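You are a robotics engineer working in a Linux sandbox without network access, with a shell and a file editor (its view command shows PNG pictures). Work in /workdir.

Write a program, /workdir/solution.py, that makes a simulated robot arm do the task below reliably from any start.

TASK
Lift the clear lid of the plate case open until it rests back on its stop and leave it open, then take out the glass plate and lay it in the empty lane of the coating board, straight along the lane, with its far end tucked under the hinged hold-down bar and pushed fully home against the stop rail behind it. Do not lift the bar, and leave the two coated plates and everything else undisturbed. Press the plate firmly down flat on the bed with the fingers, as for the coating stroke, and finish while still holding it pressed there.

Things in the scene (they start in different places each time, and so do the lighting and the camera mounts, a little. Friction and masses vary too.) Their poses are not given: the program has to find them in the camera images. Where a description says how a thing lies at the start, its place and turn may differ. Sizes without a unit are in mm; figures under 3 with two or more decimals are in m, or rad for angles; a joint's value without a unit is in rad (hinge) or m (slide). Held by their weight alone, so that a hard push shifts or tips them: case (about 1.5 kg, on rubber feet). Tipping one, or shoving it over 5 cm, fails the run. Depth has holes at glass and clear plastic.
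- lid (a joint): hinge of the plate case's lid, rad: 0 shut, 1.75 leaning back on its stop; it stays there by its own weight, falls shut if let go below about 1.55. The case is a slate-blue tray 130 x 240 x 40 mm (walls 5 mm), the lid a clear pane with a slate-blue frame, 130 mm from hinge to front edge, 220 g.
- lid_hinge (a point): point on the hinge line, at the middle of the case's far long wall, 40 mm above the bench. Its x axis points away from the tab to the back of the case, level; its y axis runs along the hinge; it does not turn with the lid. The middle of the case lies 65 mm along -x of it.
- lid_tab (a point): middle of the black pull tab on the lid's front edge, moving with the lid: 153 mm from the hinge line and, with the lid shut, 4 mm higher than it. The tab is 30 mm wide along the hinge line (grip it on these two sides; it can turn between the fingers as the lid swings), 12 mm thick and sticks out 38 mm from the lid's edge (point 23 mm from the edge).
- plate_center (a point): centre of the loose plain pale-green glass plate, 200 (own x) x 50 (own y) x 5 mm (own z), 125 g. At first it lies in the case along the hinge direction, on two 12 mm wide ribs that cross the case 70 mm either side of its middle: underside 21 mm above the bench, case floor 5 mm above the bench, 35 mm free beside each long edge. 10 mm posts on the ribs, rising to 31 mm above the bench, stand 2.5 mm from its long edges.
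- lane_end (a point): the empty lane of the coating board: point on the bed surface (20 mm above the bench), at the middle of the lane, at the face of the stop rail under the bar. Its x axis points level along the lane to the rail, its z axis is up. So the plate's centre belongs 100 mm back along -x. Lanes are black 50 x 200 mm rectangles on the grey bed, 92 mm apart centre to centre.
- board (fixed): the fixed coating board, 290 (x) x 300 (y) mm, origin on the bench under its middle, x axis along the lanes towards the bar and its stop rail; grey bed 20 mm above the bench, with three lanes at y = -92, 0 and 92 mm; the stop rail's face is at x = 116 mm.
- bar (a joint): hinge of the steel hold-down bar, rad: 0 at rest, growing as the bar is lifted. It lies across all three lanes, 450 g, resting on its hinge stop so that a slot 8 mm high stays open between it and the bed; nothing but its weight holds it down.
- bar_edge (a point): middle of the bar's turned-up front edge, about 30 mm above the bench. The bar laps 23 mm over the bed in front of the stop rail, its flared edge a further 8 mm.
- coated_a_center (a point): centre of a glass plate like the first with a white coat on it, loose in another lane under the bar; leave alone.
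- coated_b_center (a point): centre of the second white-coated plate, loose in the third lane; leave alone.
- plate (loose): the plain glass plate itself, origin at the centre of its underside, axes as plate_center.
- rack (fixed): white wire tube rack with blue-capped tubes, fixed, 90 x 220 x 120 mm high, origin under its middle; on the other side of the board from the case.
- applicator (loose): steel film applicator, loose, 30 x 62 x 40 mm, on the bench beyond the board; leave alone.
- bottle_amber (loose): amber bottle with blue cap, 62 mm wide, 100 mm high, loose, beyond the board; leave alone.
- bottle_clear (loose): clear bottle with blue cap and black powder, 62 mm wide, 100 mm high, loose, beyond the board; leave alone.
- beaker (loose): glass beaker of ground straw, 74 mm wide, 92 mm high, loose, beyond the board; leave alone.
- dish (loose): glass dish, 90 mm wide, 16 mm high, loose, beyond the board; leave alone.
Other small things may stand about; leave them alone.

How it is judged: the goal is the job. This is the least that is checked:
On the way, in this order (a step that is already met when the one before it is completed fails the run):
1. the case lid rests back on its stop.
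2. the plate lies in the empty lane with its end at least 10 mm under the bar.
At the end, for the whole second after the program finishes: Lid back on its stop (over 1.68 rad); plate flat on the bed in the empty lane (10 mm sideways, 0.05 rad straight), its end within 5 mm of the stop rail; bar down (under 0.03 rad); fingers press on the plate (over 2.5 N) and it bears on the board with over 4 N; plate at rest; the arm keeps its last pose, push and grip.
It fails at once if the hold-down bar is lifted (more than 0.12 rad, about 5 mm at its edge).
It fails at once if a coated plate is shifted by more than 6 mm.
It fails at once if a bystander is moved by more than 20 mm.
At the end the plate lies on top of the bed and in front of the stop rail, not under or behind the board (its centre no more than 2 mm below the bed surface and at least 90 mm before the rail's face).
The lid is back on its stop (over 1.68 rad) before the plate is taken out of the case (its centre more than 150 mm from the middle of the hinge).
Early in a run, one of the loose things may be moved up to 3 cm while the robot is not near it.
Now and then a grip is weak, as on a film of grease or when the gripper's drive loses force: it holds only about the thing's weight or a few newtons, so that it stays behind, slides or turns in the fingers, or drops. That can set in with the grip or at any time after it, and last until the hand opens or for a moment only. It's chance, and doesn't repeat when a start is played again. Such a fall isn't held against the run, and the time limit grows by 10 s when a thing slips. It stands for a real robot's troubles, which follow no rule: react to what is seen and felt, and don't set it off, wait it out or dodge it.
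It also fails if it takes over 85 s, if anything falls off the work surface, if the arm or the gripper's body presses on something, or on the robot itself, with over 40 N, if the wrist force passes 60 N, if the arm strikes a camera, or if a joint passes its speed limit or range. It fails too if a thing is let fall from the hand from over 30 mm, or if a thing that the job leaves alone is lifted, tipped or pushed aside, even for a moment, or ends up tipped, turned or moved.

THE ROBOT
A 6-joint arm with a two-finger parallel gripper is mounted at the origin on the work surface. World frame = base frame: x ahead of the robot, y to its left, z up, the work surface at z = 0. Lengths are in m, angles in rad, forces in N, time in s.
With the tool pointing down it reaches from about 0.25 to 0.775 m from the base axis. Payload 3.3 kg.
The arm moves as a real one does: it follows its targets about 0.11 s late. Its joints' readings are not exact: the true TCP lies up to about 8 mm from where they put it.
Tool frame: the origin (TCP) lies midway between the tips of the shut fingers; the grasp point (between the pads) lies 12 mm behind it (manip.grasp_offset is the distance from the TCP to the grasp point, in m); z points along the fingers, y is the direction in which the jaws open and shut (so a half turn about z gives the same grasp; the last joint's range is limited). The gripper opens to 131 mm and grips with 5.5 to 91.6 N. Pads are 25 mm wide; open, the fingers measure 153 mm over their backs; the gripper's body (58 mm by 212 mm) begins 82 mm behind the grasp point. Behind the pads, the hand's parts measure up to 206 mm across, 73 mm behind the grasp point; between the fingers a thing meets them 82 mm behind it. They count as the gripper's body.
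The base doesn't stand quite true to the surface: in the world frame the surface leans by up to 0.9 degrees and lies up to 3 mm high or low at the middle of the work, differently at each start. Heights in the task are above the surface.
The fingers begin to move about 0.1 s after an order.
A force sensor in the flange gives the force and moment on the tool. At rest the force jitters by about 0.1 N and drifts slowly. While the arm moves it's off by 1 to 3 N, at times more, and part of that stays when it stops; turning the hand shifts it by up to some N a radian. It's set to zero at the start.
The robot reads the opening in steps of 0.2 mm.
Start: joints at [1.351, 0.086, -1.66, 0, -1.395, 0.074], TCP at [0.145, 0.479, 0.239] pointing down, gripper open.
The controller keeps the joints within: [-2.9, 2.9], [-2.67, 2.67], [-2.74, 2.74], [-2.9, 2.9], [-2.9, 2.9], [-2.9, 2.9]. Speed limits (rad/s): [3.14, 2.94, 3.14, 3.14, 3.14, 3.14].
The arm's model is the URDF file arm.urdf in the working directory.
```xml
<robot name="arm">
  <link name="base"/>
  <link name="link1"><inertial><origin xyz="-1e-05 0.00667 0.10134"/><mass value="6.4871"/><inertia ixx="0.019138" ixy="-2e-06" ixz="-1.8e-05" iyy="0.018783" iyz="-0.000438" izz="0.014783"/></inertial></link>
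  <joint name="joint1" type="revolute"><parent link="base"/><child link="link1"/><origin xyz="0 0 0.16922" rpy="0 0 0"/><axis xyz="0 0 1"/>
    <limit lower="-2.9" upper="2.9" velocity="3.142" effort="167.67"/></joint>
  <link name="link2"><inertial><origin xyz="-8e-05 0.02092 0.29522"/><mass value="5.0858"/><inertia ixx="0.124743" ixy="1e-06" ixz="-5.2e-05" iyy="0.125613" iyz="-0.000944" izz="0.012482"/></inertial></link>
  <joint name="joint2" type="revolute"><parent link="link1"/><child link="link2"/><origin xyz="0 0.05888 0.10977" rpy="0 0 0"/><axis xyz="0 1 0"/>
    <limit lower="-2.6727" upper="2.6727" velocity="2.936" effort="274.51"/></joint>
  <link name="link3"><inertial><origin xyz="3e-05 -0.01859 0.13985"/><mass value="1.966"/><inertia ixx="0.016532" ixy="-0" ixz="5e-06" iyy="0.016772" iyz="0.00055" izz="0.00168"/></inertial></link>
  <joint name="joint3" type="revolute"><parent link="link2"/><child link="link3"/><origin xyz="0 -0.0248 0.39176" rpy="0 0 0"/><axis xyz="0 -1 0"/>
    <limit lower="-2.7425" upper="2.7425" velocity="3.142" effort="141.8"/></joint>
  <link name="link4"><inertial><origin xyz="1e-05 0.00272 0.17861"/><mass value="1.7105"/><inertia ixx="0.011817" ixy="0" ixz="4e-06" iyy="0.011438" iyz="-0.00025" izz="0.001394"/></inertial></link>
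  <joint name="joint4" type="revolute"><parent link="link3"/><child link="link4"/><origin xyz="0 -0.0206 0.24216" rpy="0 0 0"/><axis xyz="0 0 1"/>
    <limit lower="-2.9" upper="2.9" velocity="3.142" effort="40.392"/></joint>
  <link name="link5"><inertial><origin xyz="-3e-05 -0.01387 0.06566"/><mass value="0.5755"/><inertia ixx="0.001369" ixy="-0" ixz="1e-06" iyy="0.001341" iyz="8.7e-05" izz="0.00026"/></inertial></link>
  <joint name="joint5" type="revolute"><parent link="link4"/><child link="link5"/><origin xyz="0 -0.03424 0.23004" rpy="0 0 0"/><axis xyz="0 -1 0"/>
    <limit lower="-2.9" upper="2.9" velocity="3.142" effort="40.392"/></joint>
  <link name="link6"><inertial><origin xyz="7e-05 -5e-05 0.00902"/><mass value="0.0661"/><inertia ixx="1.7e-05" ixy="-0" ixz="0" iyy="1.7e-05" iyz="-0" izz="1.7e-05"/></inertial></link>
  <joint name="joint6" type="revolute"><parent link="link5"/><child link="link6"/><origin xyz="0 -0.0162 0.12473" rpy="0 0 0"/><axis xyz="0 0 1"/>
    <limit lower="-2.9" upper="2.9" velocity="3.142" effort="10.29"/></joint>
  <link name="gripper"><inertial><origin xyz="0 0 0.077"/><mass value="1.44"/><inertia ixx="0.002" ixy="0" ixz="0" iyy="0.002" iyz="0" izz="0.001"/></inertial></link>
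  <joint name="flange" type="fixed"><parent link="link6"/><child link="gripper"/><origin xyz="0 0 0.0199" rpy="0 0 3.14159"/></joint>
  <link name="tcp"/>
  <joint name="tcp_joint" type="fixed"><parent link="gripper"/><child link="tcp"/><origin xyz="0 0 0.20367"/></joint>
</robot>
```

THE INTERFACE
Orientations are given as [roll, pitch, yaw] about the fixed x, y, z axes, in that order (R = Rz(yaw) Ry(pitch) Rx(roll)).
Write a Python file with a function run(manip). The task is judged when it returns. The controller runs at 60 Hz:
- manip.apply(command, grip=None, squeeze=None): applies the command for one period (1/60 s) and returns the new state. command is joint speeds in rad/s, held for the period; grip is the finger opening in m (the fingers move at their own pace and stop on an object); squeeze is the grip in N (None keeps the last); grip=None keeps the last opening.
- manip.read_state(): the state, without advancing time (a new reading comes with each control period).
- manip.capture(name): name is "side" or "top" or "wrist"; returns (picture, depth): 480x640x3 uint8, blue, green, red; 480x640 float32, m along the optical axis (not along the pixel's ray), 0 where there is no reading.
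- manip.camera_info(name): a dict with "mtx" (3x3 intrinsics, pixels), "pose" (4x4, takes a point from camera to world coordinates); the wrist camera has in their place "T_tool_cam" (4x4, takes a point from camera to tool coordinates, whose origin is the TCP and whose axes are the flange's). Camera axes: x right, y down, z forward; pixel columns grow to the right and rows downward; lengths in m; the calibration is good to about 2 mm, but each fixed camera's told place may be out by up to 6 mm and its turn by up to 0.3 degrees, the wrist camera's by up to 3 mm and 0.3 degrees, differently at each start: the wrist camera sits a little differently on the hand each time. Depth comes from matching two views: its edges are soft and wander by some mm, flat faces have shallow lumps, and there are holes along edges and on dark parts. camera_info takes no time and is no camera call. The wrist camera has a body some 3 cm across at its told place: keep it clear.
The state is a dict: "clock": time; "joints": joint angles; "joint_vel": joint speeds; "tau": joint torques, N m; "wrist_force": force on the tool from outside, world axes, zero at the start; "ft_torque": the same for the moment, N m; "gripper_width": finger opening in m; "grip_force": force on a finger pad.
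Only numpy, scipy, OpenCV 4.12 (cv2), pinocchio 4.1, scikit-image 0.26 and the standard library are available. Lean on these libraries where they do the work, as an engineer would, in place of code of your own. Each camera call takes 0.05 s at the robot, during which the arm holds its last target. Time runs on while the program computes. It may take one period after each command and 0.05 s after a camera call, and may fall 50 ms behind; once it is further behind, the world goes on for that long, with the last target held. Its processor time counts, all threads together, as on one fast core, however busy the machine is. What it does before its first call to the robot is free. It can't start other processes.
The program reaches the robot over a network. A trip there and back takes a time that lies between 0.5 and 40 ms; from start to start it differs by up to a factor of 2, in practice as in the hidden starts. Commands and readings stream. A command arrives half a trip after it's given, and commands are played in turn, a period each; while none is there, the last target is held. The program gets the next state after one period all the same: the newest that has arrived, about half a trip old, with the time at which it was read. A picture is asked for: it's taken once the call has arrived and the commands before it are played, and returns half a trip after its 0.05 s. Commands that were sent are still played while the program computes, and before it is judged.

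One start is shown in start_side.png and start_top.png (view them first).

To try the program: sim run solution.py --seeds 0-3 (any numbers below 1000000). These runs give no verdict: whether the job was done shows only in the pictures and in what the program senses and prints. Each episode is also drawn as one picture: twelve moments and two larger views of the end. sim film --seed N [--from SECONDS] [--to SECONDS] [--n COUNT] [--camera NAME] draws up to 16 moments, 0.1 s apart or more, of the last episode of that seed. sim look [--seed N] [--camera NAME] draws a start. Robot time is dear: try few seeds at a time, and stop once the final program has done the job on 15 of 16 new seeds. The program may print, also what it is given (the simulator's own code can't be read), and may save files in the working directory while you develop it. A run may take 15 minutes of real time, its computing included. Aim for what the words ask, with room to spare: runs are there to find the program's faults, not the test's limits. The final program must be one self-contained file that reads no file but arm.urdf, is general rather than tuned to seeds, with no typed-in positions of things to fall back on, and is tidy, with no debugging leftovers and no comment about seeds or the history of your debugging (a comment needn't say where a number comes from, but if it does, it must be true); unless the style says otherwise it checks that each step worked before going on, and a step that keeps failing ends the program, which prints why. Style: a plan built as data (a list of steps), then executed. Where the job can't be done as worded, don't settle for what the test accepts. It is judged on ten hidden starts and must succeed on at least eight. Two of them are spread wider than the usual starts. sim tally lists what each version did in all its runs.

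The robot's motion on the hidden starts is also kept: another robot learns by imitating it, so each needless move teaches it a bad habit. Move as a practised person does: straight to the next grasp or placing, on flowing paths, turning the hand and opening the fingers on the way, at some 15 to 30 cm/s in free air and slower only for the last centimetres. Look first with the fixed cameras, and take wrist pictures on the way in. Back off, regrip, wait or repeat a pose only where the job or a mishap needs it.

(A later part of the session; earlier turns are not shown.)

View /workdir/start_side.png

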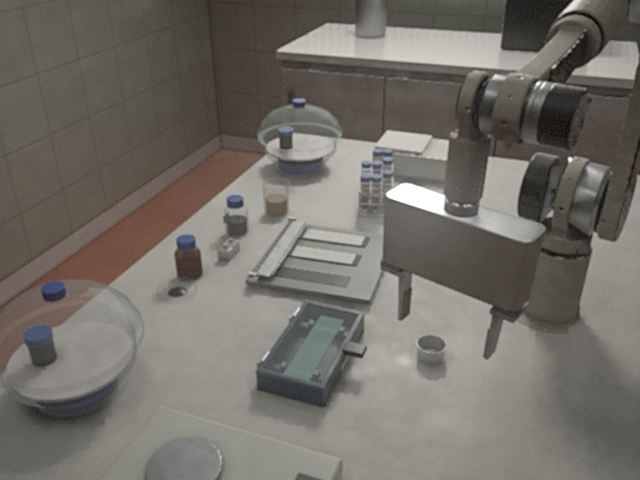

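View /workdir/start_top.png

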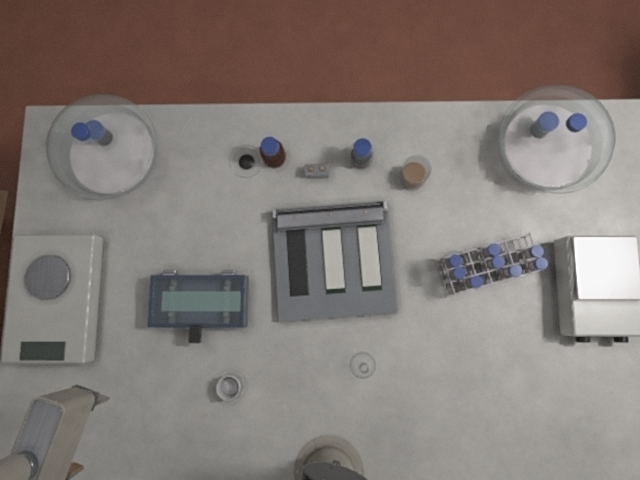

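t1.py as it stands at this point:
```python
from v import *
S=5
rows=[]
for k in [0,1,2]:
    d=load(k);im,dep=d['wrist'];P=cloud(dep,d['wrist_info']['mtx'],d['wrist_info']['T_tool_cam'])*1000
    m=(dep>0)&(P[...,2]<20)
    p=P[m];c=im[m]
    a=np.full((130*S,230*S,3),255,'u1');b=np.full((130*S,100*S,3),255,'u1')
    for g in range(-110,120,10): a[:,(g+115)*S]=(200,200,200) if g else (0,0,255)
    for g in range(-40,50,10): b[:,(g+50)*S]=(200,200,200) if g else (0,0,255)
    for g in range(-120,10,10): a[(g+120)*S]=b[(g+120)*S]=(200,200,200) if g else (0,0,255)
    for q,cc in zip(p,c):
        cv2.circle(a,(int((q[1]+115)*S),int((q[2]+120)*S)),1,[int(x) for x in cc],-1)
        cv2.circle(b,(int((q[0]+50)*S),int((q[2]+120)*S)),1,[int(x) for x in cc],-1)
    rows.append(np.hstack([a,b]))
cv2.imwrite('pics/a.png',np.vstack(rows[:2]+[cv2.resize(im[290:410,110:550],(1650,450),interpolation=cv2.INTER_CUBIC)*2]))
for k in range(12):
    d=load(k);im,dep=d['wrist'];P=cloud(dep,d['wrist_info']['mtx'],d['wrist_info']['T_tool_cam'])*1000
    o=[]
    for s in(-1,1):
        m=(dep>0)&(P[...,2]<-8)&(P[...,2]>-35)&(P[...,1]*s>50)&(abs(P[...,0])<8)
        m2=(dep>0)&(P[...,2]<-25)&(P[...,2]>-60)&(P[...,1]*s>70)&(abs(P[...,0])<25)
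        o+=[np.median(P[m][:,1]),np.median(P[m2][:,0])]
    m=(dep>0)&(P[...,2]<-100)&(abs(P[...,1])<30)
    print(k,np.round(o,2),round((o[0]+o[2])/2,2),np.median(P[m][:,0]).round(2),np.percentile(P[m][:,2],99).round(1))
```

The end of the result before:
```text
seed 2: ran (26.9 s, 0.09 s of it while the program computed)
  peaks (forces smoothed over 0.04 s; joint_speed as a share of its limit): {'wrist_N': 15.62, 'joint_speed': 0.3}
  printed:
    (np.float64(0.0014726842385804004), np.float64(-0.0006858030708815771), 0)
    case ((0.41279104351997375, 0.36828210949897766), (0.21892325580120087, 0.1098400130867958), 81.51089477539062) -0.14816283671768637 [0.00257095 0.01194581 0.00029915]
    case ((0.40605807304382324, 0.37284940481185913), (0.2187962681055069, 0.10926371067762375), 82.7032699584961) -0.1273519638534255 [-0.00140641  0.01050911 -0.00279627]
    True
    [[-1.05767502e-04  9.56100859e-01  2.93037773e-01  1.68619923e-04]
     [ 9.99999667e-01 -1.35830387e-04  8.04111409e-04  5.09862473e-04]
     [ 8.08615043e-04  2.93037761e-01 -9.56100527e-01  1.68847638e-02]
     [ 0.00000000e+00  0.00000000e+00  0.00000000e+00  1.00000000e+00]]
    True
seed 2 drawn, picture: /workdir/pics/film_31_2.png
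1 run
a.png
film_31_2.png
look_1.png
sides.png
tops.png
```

View /workdir/pics/film_31_2.png

```bash
cd /workdir; cat > t3.py <<'E'
import pickle,cv2,numpy as np
np.set_printoptions(precision=1,suppress=True,linewidth=170)
log,shots=pickle.load(open('e1.pkl','rb'))
ims=[]
for n in ['case','tab','rel','plate','plate2','floor','grip','lift','lane0','lane','laid','laid3']:
    im=shots[n][0].copy();cv2.putText(im,n,(10,460),0,1,(0,0,255),2);ims.append(im)
cv2.imwrite('pics/a.png',np.vstack([np.hstack(ims[i*3:i*3+3]) for i in range(4)]))
for i,(tag,s,q,Tc,Tm) in enumerate(log):
    if i%(3 if tag in('close','grip','open','back') else 8)==0 and tag not in('hover','toplate'): print(tag,round(s['clock'],2),Tm[:3,3]*1000,(Tc-Tm)[:3,3]*1000,s['wrist_force'],round(s['gripper_width']*1000,1),round(s['grip_force'],1))
E
python t3.py
```

View /workdir/pics/a.png

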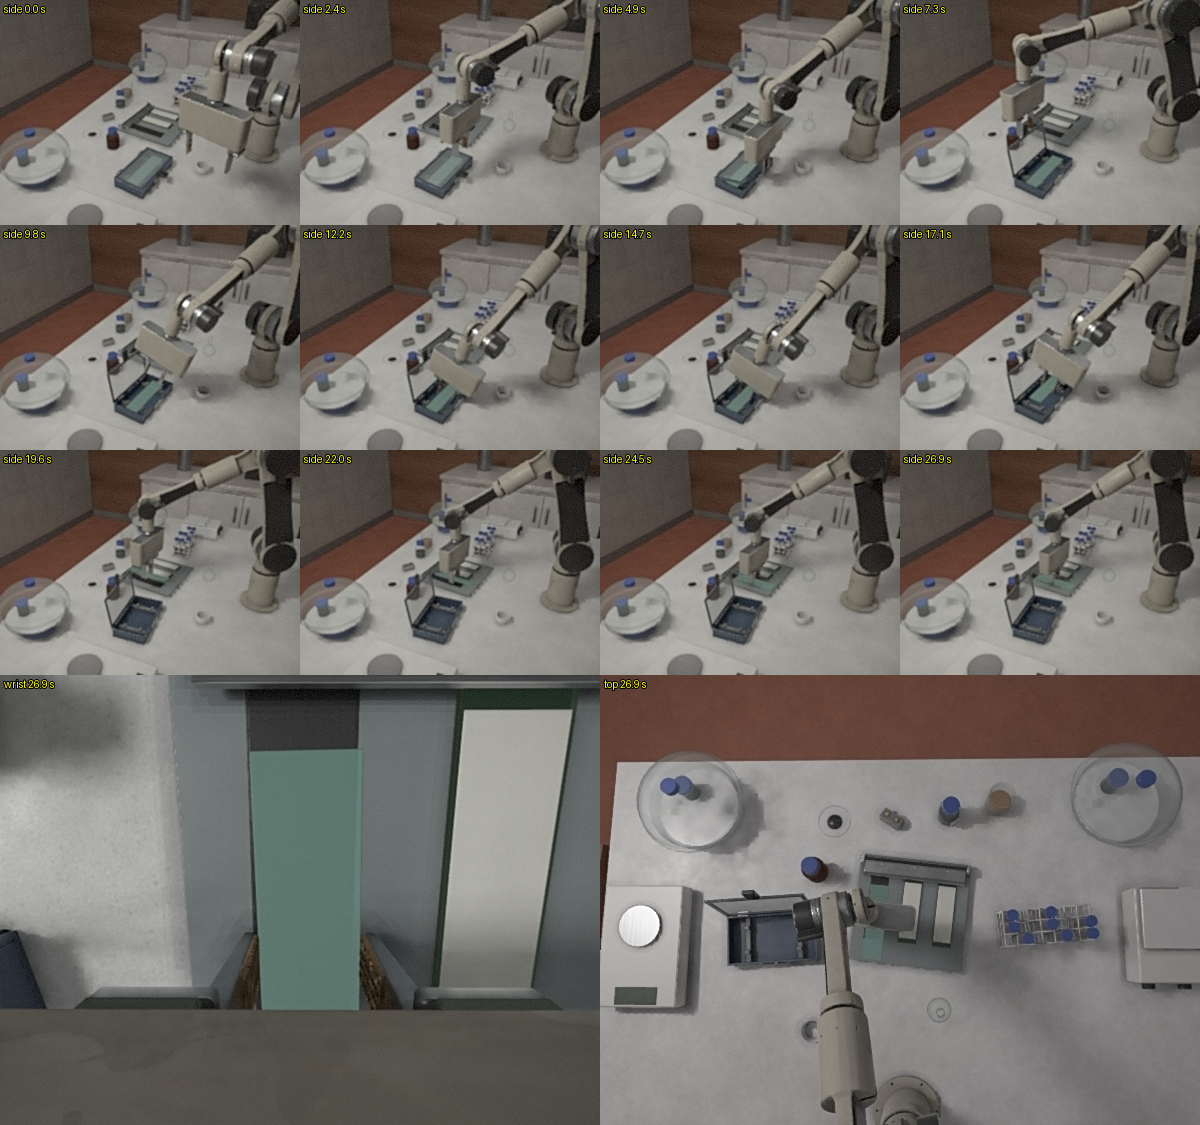

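```text
 0.07 [144.7 478.4 238.1] [-0.  0.  0.] [-0.2  0.2  0.2] 131.2 0.0
down 2.03 [342.8 377.  166.4] [ 0.3 -0.3 -0.7] [-1.9 -1.  -0.1] 60.0 0.0
down 2.17 [343.2 377.2 166. ] [-1.  -0.2 -4.2] [-2.3 -1.4  0.2] 60.0 0.0
down 2.3 [344.9 379.4 161.9] [ -7.2  -1.2 -17.6] [-0.8 -0.9  2.1] 60.0 0.0
down 2.43 [339.8 379.3 140.9] [ -8.6   0.6 -21.9] [-2.3 -1.   0.4] 60.0 0.0
down 2.57 [332.5 380.3 114.4] [ -7.9   1.4 -21.1] [-1.8 -1.4  0.7] 60.0 0.0
down 2.7 [326.1 381.9  89.2] [ -6.1   1.1 -17.2] [-2.2 -1.2 -0. ] 60.0 0.0
down 2.83 [321.8 382.6  69.3] [ -2.9   0.8 -10.6] [-2.6 -0.5 -1.1] 60.0 0.0
down 2.97 [320.5 383.4  56.9] [-1.7  0.1 -8.8] [-2.  -1.3  0.4] 60.0 0.0
down 3.1 [320.2 384.1  46.6] [-1.3 -0.4 -8.3] [-1.7 -0.7 -0.1] 60.0 0.0
down 3.23 [319.4 383.8  37.4] [-0.6 -0.1 -3.7] [-1.8 -1.7 -0.3] 60.0 0.0
down 3.37 [319.  383.7  33.7] [-0.1 -0.  -0.4] [-1.5 -0.8  0. ] 60.0 0.0
close 3.52 [319.1 384.   33.6] [-0.3 -0.4 -0.3] [-1.2 -0.8  0.3] 60.0 0.0
close 3.57 [319.1 384.1  33.6] [-0.3 -0.4 -0.3] [-1.7 -1.1  0.3] 60.0 0.0
close 3.62 [319.1 384.1  33.6] [-0.3 -0.4 -0.3] [-1.6 -0.9  0.5] 54.9 0.0
close 3.67 [319.1 384.1  33.6] [-0.3 -0.4 -0.3] [-1.3 -1.1  0.5] 45.5 0.0
close 3.72 [319.1 384.1  33.6] [-0.3 -0.4 -0.3] [-1.7 -1.2  0.4] 34.6 0.0
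close 3.77 [319.  384.   33.6] [-0.2 -0.3 -0.3] [-2.1 -3.5  2.5] 29.9 10.0
close 3.82 [319.  384.   33.6] [-0.2 -0.3 -0.3] [-1.5 -2.7  3.2] 29.9 10.0
close 3.87 [319.  384.   33.6] [-0.2 -0.3 -0.3] [-1.3 -2.9  3.3] 29.9 10.0
close 3.92 [319.  384.   33.6] [-0.2 -0.3 -0.3] [-1.7 -2.7  3. ] 29.9 10.0
close 3.97 [319.  384.   33.6] [-0.2 -0.3 -0.3] [-1.7 -2.9  3.2] 29.9 10.0
close 4.02 [319.  384.   33.6] [-0.2 -0.3 -0.3] [-1.8 -2.7  2.8] 29.9 10.0
close 4.07 [319.  384.   33.6] [-0.2 -0.3 -0.3] [-1.3 -2.8  3.1] 29.9 10.0
close 4.12 [319.  384.   33.6] [-0.2 -0.3 -0.3] [-1.5 -2.8  3.1] 29.9 10.0
close 4.17 [319.  384.   33.6] [-0.2 -0.3 -0.3] [-1.6 -2.9  2.9] 29.9 10.0
close 4.22 [319.  384.   33.6] [-0.2 -0.3 -0.3] [-1.2 -2.5  3. ] 29.9 10.0
close 4.27 [319.  384.   33.6] [-0.2 -0.3 -0.3] [-1.3 -2.7  3.2] 29.9 10.0
arc 4.36 [319.  384.   33.6] [-0.2 -0.3 -0.3] [-1.3 -2.8  3.2] 29.9 10.0
arc 4.49 [319.  384.   33.6] [-0.1 -0.3  1.8] [-1.2 -2.5  3.3] 29.9 10.0
arc 4.62 [318.8 383.7  34.9] [ 1.4 -0.4 12.6] [ 2.1  2.  -3.5] 29.9 10.0
arc 4.76 [318.1 382.2  48.7] [ 5.7  0.5 17.8] [ 1.6 -2.6 -3.6] 29.9 10.0
arc 4.89 [322.1 381.9  69.7] [ 7.8 -0.2 15.7] [-2.9 -5.  -2.2] 29.9 10.0
arc 5.03 [328.7 381.   88.7] [ 9.7 -0.6 14.7] [-3.5 -4.8 -2.6] 29.9 10.0
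arc 5.16 [337.6 379.7 106.5] [11.6 -0.8 13.7] [-5.7 -5.2 -1.2] 29.9 10.0
arc 5.29 [349.9 378.6 123.5] [12.1 -1.5 11.8] [-5.4 -4.1 -1.6] 29.9 10.0
arc 5.42 [364.8 377.4 140.5] [11.8 -2.3  8.2] [-1.3 -4.2 -4.3] 29.9 10.0
arc 5.56 [380.8 375.5 154.6] [12.2 -2.6  5.3] [-2.1 -3.3 -4.1] 29.9 10.0
arc 5.69 [397.2 373.2 165.4] [13.3 -2.6  3.6] [-1.8 -3.6 -4.2] 29.9 10.0
arc 5.83 [415.  370.6 174. ] [14.2 -2.5  1.7] [-2.6 -4.3 -3.5] 29.9 10.0
arc 5.96 [433.7 368.  180.2] [14.8 -2.4 -0.3] [-3.8 -4.5 -3.3] 29.9 10.0
arc 6.09 [453.1 365.3 183.9] [15.1 -2.3 -2.4] [-4.2 -5.6 -2.3] 29.9 10.0
arc 6.22 [472.9 362.9 185.1] [13.8 -2.2 -4.4] [-3.5 -4.7 -1.9] 29.9 10.0
arc 6.36 [490.  360.7 183.9] [ 6.2 -1.2 -4.3] [-2.9 -6.2  2.6] 29.9 10.0
arc 6.49 [497.9 359.6 182.6] [-0.6 -0.3 -3.1] [-2.2 -6.7  4.7] 29.9 10.0
arc 6.62 [498.5 359.5 182.5] [-1.2 -0.2 -3. ] [-2.9 -5.7  3.2] 29.9 10.0
rel 6.81 [498.6 359.5 182.4] [-1.3 -0.2 -2.9] [-1.5 -6.1  9.8] 29.9 10.0
rel 6.94 [498.4 359.6 182. ] [-1.2 -0.2 -2.5] [-2.7 -0.3 -0.4] 37.8 0.0
rel 7.08 [498.3 359.4 181.1] [-1.1 -0.1 -1.6] [-2.  -0.8  0. ] 58.0 0.0
rel 7.21 [498.3 359.4 180.8] [-1.  -0.1 -1.3] [-2.1 -1.   0.3] 59.8 0.0
floor 11.07 [389.2 375.   74.9] [-0.1 -0.7 -1.8] [-0.3 -0.2  0.6] 60.0 0.0
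floor 11.2 [390.1 375.3  73.5] [ 1.  -1.2 -7.3] [-0.4  0.4  1.8] 60.0 0.0
floor 11.33 [392.6 375.1  64.9] [  2.1  -1.3 -10.9] [-0.8  0.1  0.6] 60.0 0.0
floor 11.47 [396.  373.9  51.2] [ 2.7 -0.5 -9.9] [ 0.1 -0.1  0.5] 60.0 0.0
floor 11.6 [399.7 373.2  38. ] [ 2.4 -0.2 -8.2] [-0.4  0.1  0.5] 60.0 0.0
floor 11.73 [402.6 372.7  27.7] [ 1.   0.2 -3.1] [0.1 0.4 0. ] 60.0 0.0
floor 11.87 [403.7 372.6  24.1] [0.1 0.3 0.1] [0.2 0.2 0.3] 60.0 0.0
floor 12.0 [403.9 372.9  24.2] [-0.1 -0.   0. ] [0.1 0.1 0.9] 60.0 0.0
floor 12.13 [403.9 373.   24.2] [-0.1 -0.1  0. ] [-0.1  0.1  0.6] 60.0 0.0
floor 12.27 [403.9 373.   24.2] [-0.1 -0.1 -0.3] [ 0.1 -0.1  1. ] 60.0 0.0
floor 12.4 [404.1 373.3  24.3] [ 0.  -0.5 -1.3] [-0.  -0.   0.9] 60.0 0.0
floor 12.53 [404.7 373.8  24.2] [-0.2 -0.9 -2.3] [-0.2 -0.1  0.6] 60.0 0.0
floor 12.67 [405.  373.5  22.8] [-0.2 -0.7 -1.9] [-0.4 -0.3  0.6] 60.0 0.0
floor 12.8 [405.2 373.3  21.3] [-0.1 -0.5 -1.5] [-0.1  0.4  0.5] 60.0 0.0
floor 12.93 [405.5 373.2  20.2] [-0.1 -0.4 -1.3] [-0.4 -0.3  0.6] 60.0 0.0
floor 13.07 [405.8 373.2  19.1] [-0.1 -0.4 -1.3] [0.  0.1 0.3] 60.0 0.0
floor 13.2 [406.1 373.1  18.1] [-0.1 -0.5 -1.3] [-0.3  0.2  0.5] 60.0 0.0
floor 13.33 [406.3 373.1  17.4] [-0.1 -0.5 -1.1] [-6.2 -0.4 14.8] 60.0 7.0
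floor 13.47 [406.3 373.2  17.4] [-0.2 -0.5 -1.1] [-6.6 -0.7 14.8] 60.0 7.1
floor 13.6 [406.3 373.2  17.4] [-0.2 -0.5 -1.1] [-6.5 -1.  15. ] 60.0 7.1
back 13.83 [406.3 373.2  17.4] [-0.2 -0.5 -1.1] [-6.5 -0.7 15.2] 60.0 7.1
back 13.88 [406.3 373.2  17.4] [-0.4 -0.5 -0.4] [-6.3 -0.7 14.8] 60.0 7.1
back 13.93 [406.3 373.2  17.4] [-0.6 -0.4  0.2] [-6.2 -1.  14.6] 60.0 7.1
back 13.98 [406.3 373.2  17.4] [-0.6 -0.4  0.3] [-6.4 -0.9 14.7] 60.0 7.1
grip 14.03 [406.3 373.2  17.4] [-0.6 -0.4  0.3] [-6.2 -1.  14.5] 60.0 7.1
grip 14.08 [406.3 373.2  17.4] [-0.6 -0.4  0.3] [-6.5 -0.8 14.9] 60.0 7.1
grip 14.13 [406.3 373.1  17.3] [-0.6 -0.4  0.4] [-0.3 -0.6  0.6] 54.9 0.0
grip 14.18 [406.3 373.1  17.4] [-0.6 -0.4  0.4] [-1.1  0.6  2.7] 48.4 15.1
grip 14.23 [406.3 373.1  17.4] [-0.6 -0.4  0.4] [-0.   0.2  2.6] 48.2 15.0
grip 14.28 [406.3 373.1  17.4] [-0.6 -0.4  0.4] [0.1 0.2 2.3] 48.2 15.0
grip 14.33 [406.3 373.1  17.4] [-0.6 -0.4  0.4] [-0.1  0.5  2.6] 48.2 15.0
grip 14.38 [406.3 373.1  17.4] [-0.6 -0.4  0.4] [-0.1  0.2  2.5] 48.2 15.0
grip 14.43 [406.3 373.1  17.4] [-0.6 -0.4  0.4] [-0.1  0.2  2.1] 48.2 15.0
grip 14.48 [406.3 373.1  17.4] [-0.6 -0.4  0.4] [-0.2  0.3  2.4] 48.2 15.0
grip 14.53 [406.3 373.1  17.4] [-0.6 -0.4  0.4] [-0.1  0.4  2.2] 48.2 15.0
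grip 14.58 [406.3 373.1  17.4] [-0.6 -0.4  0.4] [-0.   0.3  2.2] 48.2 15.0
grip 14.63 [406.3 373.1  17.4] [-0.6 -0.4  0.4] [0.1 0.1 2.5] 48.2 15.0
grip 14.68 [406.3 373.1  17.4] [-0.6 -0.4  0.4] [0.1 0.2 2.3] 48.2 15.0
grip 14.73 [406.3 373.1  17.4] [-0.6 -0.4  0.4] [-0.2  0.3  2.5] 48.2 15.0
grip 14.78 [406.3 373.1  17.4] [-0.6 -0.4  0.4] [-0.   0.2  2.1] 48.2 15.0
lift 14.95 [406.2 372.9  17.4] [-0.6 -0.2  0.6] [ 0.   0.7 -0.8] 48.2 15.0
lift 15.08 [405.9 372.1  18.6] [-1.7  0.8  4.5] [-0.5  0.6 -1.4] 48.2 15.0
lift 15.22 [404.4 371.   25. ] [-3.8  2.2  9.4] [ 6.  -0.3 -3.2] 48.2 15.0
lift 15.35 [399.9 371.3  37. ] [-3.1  2.3 10.2] [-0.5  0.4 -1.2] 48.2 15.0
lift 15.48 [395.1 371.7  49.7] [-2.2  2.2 10.3] [-0.5 -0.3 -0.8] 48.2 15.0
lift 15.62 [391.8 373.3  62.8] [-1.9  0.9  7.6] [-0.1 -0.3 -0.6] 48.2 15.0
lift 15.75 [389.7 374.7  72.4] [-0.9 -0.4  1.4] [-0.7  0.6 -0.4] 48.2 15.0
lift 15.88 [389.  374.8  74.6] [-0.3 -0.5 -0.6] [ 0.   0.5 -1.4] 48.2 15.0
lift 16.02 [388.9 374.6  74.6] [-0.1 -0.3 -0.6] [-0.1  0.1 -0.7] 48.2 15.0
lift 16.15 [388.9 374.6  74.6] [-0.1 -0.3 -0.6] [-0.1  0.5 -1. ] 48.2 15.0
lift 16.28 [388.9 374.6  74.6] [-0.1 -0.2 -0.6] [-0.1  0.6 -1.3] 48.2 15.0
lift 16.42 [389.  374.7  74.6] [-0.2 -0.3 -0.7] [-0.1  0.4 -0.8] 48.2 15.0
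lift 16.55 [389.1 374.8  74.8] [-0.3 -0.5 -0.8] [ 0.3  0.3 -1. ] 48.2 15.0
lift 16.68 [389.1 374.8  74.8] [-0.3 -0.5 -0.8] [-0.2  0.2 -1.3] 48.2 15.0
lift 16.82 [389.1 374.8  74.8] [-0.3 -0.5 -0.8] [-0.1  0.2 -1.1] 48.2 15.0
carry 17.05 [389.1 374.8  74.8] [-0.4 -0.7 -0.8] [-0.   0.2 -1.1] 48.2 15.0
carry 17.18 [387.8 374.4  74.3] [-3.4 -5.4  1.2] [-0.   0.1 -1.6] 48.2 15.0
carry 17.32 [381.  369.   76.4] [ -9.8 -16.2   3.7] [ 0.8  2.3 -0.9] 48.2 15.0
carry 17.45 [367.2 351.9  81.9] [-12.3 -19.3   3.8] [ 0.5  1.  -2. ] 48.2 15.0
carry 17.58 [351.3 331.8  88.3] [-12.9 -19.3   3.1] [ 0.8  0.  -0.8] 48.2 15.0
carry 17.72 [335.3 311.6  94.2] [-10.9 -19.    2.5] [-0.2 -0.3 -1.7] 48.2 15.0
carry 17.85 [325.  292.2  99.4] [  2.7 -17.3  -0.1] [-1.8 -0.  -0.7] 48.2 15.0
carry 17.98 [331.9 273.9 100.9] [ 15.6 -14.6  -1.5] [-1.6  0.  -1. ] 48.2 15.0
carry 18.12 [351.5 257.8 101.6] [ 17.8 -13.9  -2.3] [ 0.1  0.  -1.4] 48.2 15.0
carry 18.25 [373.5 242.6 101.3] [ 17.6 -14.1  -2.3] [-0.4 -0.2 -1.1] 48.2 15.0
carry 18.38 [393.6 227.6 100.6] [ 19.3 -14.4  -1.7] [-5.2 -0.5 -0.5] 48.4 15.1
carry 18.52 [416.2 212.6 100.6] [ 18.5 -14.7  -1.9] [-1.4  0.9 -2.9] 48.4 14.9
carry 18.65 [437.5 196.8 100.3] [ 19.  -14.3  -1.8] [-5.  -1.5 -0.6] 48.4 15.0
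carry 18.78 [460.7 182.  100.5] [ 16.9 -14.4  -2.2] [-0.6 -0.2 -0.9] 48.4 14.9
carry 18.92 [480.6 168.2 100.3] [ 9.8 -9.6 -2.1] [-1.  -1.4 -1.5] 48.4 14.9
carry 19.05 [490.9 160.8  99.8] [ 1.6 -3.7 -1.6] [-1.4 -1.4 -1.8] 48.4 14.9
carry 19.18 [491.9 159.2  99.4] [ 0.6 -2.1 -1.2] [-2.  -0.6 -1.5] 48.4 14.9
carry 19.32 [492.  158.9  99.3] [ 0.5 -1.8 -1.2] [-1.6 -0.3 -1.1] 48.4 14.9
carry 19.51 [492.2 157.8  98.6] [ 0.3 -0.7 -0.5] [-1.8 -0.5 -1.6] 48.4 14.9
carry 19.64 [492.7 156.9  98.6] [-0.7 -4.9 -2. ] [-2.1 -0.1 -1.7] 48.4 14.9
carry 19.77 [492.9 148.9  96.4] [ -2.8 -15.8  -5.4] [-1.1  0.7 -0.3] 48.4 14.9
carry 19.91 [489.6 127.1  88.2] [ -2.  -18.8  -4.7] [-2.5 -0.5 -2.1] 48.4 14.9
carry 20.04 [486.4 102.8  81.4] [ -0.6 -11.5  -2.9] [-2.1 -1.6 -1.6] 48.4 14.9
carry 20.18 [485.4  89.1  77.8] [ 0.1 -1.4 -0.3] [-1.8 -1.9 -2.1] 48.4 14.9
carry 20.31 [485.9  87.2  77.7] [-0.4  0.5 -0.2] [-1.7 -0.7 -1.2] 48.4 14.9
carry 20.44 [486.2  87.3  77.9] [-0.7  0.4 -0.5] [-1.9 -0.7 -1.3] 48.4 14.9
lay 20.62 [486.2  87.3  78. ] [-0.7  0.4 -0.6] [-2.  -0.8 -1.7] 48.4 14.9
lay 20.76 [486.1  87.3  77.8] [-0.6  0.5 -2.3] [-2.  -0.7 -1.3] 48.4 14.9
lay 20.89 [487.3  87.5  76.4] [-1.8  0.3 -9.9] [-2.  -1.  -0.4] 48.4 14.9
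lay 21.02 [487.6  87.6  66.5] [ -2.1   0.4 -13.2] [-1.4  0.  -0.2] 48.4 14.9
lay 21.16 [486.1  87.1  51. ] [ -0.7   0.9 -10.4] [-2.2 -1.  -2. ] 48.4 14.9
lay 21.29 [485.5  86.9  38.3] [-0.   1.2 -4.9] [-1.6 -0.6 -1.9] 48.4 14.9
lay 21.43 [485.3  87.2  32.8] [ 0.1  0.9 -0.3] [-1.8 -0.8 -1.7] 48.4 14.9
lay 21.56 [485.7  87.8  32.6] [-0.3  0.3 -0.1] [-2.  -1.  -1.3] 48.4 14.9
lay 21.69 [485.7  88.   32.5] [-0.3  0.1 -0.1] [-1.7 -1.  -1.1] 48.4 14.9
lay 21.88 [485.7  88.1  32.5] [-0.2  0.  -0.2] [-1.5 -1.3 -0.9] 48.4 14.9
lay 22.01 [485.9  88.2  32.5] [-0.5 -0.1 -1.2] [-1.5 -1.4 -1.1] 48.4 14.9
lay 22.14 [486.6  88.4  32.5] [-1.2 -0.2 -2.2] [-1.9 -0.9 -1. ] 48.4 14.9
lay 22.27 [486.3  88.4  31.2] [-0.9 -0.2 -2. ] [-1.9 -1.2 -0.6] 48.4 14.9
lay 22.41 [486.   88.3  29.6] [-0.5 -0.1 -1.5] [-1.8 -1.6 -1.1] 48.4 14.9
lay 22.54 [485.9  88.3  28.4] [-0.5 -0.  -1.3] [-1.9 -1.6 -1.2] 48.4 14.9
lay 22.68 [485.9  88.3  27.3] [-0.5 -0.  -1.2] [-1.6 -1.3 -1.3] 48.4 14.9
lay 22.81 [485.8  88.3  26.2] [-0.4 -0.1 -1.2] [-1.7 -0.9 -1.1] 48.4 14.9
lay 22.94 [485.8  88.4  25.1] [-0.4 -0.1 -1.2] [-1.7 -1.  -1. ] 48.4 14.9
lay 23.07 [485.8  88.4  24. ] [-0.4 -0.1 -1.2] [-1.9 -0.9 -1. ] 48.4 14.9
lay 23.21 [485.8  88.4  23. ] [-0.4 -0.1 -1.2] [-1.8 -0.8 -1. ] 48.4 14.9
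lay 23.34 [485.8  88.4  21.9] [-0.4 -0.1 -1.2] [-1.8 -0.8 -0.9] 48.4 14.9
lay 23.48 [485.8  88.4  20.8] [-0.4 -0.1 -1.2] [-2.  -1.1 -0.6] 48.4 14.9
lay 23.61 [485.9  88.4  20.4] [-0.4 -0.1 -1. ] [-3.6 -0.7  9.4] 48.4 14.9
lay 23.74 [485.9  88.4  20.4] [-0.4 -0.1 -1. ] [-4.1 -0.8  9.7] 48.4 14.9
lay 23.88 [485.9  88.4  20.4] [-0.4 -0.1 -1. ] [-4.1 -1.1  9.7] 48.4 14.9
open 23.99 [485.9  88.4  20.4] [-0.4 -0.1 -1. ] [-4.1 -1.   9.5] 48.4 14.9
open 24.04 [485.9  88.4  20.4] [-0.4 -0.1 -1. ] [-4.3 -1.   9.6] 48.4 14.9
open 24.09 [485.9  88.5  20.3] [-0.5 -0.2 -0.9] [-2.5 -0.6  0.3] 49.2 0.1
open 24.14 [486.2  88.5  20.2] [-0.8 -0.2 -0.8] [-1.6 -0.9  0.2] 53.6 0.0
open 24.19 [486.1  88.5  20. ] [-0.7 -0.2 -0.6] [-1.6 -1.2  0.5] 55.1 0.0
open 24.24 [486.   88.5  19.8] [-0.6 -0.2 -0.4] [-1.7 -0.8  0.4] 55.8 0.0
open 24.29 [485.9  88.5  19.7] [-0.5 -0.2 -0.3] [-1.9 -0.8  0.4] 55.9 0.0
open 24.34 [485.9  88.5  19.7] [-0.5 -0.2 -0.3] [-1.7 -1.2  0.4] 55.9 0.0
open 24.39 [485.9  88.5  19.7] [-0.5 -0.2 -0.3] [-1.6 -1.1  0.2] 55.9 0.0
open 24.44 [485.9  88.5  19.7] [-0.5 -0.2 -0.3] [-1.6 -1.1  0.4] 55.9 0.0
open 24.49 [485.9  88.5  19.7] [-0.5 -0.2 -0.3] [-1.6 -1.1  0.5] 55.9 0.0
open 24.54 [485.9  88.5  19.7] [-0.5 -0.2 -0.3] [-1.7 -0.9  0.6] 55.9 0.0
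open 24.59 [485.9  88.5  19.7] [-0.5 -0.2 -0.3] [-1.6 -1.2  0.6] 55.9 0.0
open 24.64 [485.9  88.5  19.7] [-0.5 -0.2 -0.3] [-1.8 -1.1  0.6] 55.9 0.0
open 24.74 [485.9  88.5  19.7] [-0.5 -0.2 -0.3] [-1.7 -1.   0.7] 55.9 0.0
close 24.79 [485.9  88.5  19.7] [-0.5 -0.2 -0.3] [-1.6 -1.2  0.5] 55.9 0.0
close 24.84 [485.9  88.5  19.7] [-0.5 -0.2 -0.3] [-1.7 -1.   0.4] 55.9 0.0
close 24.89 [485.9  88.5  19.7] [-0.5 -0.2 -0.3] [-1.6 -1.   0.4] 50.9 1.2
close 24.94 [485.9  88.5  19.7] [-0.5 -0.2 -0.3] [-1.6 -0.9  0.1] 49.7 14.9
close 24.99 [485.9  88.5  19.7] [-0.5 -0.2 -0.3] [-1.7 -0.8  0.2] 49.7 14.9
close 25.04 [485.9  88.5  19.7] [-0.5 -0.2 -0.3] [-1.5 -0.8  0.3] 49.7 14.9
close 25.09 [485.9  88.5  19.7] [-0.5 -0.2 -0.3] [-1.7 -1.3  0.5] 49.7 14.9
close 25.14 [485.9  88.5  19.7] [-0.5 -0.2 -0.3] [-1.6 -0.8  0.3] 49.7 14.9
close 25.19 [485.9  88.5  19.7] [-0.5 -0.2 -0.3] [-1.8 -1.   0.1] 49.7 14.9
close 25.24 [485.9  88.5  19.7] [-0.5 -0.2 -0.3] [-1.5 -1.   0.3] 49.7 14.9
close 25.29 [485.9  88.5  19.7] [-0.5 -0.2 -0.3] [-1.7 -1.1 -0. ] 49.7 14.9
close 25.34 [485.9  88.5  19.7] [-0.5 -0.2 -0.3] [-1.6 -1.3  0.2] 49.7 14.9
close 25.39 [485.9  88.5  19.7] [-0.5 -0.2 -0.3] [-1.5 -0.9  0.2] 49.7 14.9
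close 25.44 [485.9  88.5  19.7] [-0.5 -0.2 -0.3] [-1.7 -0.9  0.3] 49.7 14.9
```

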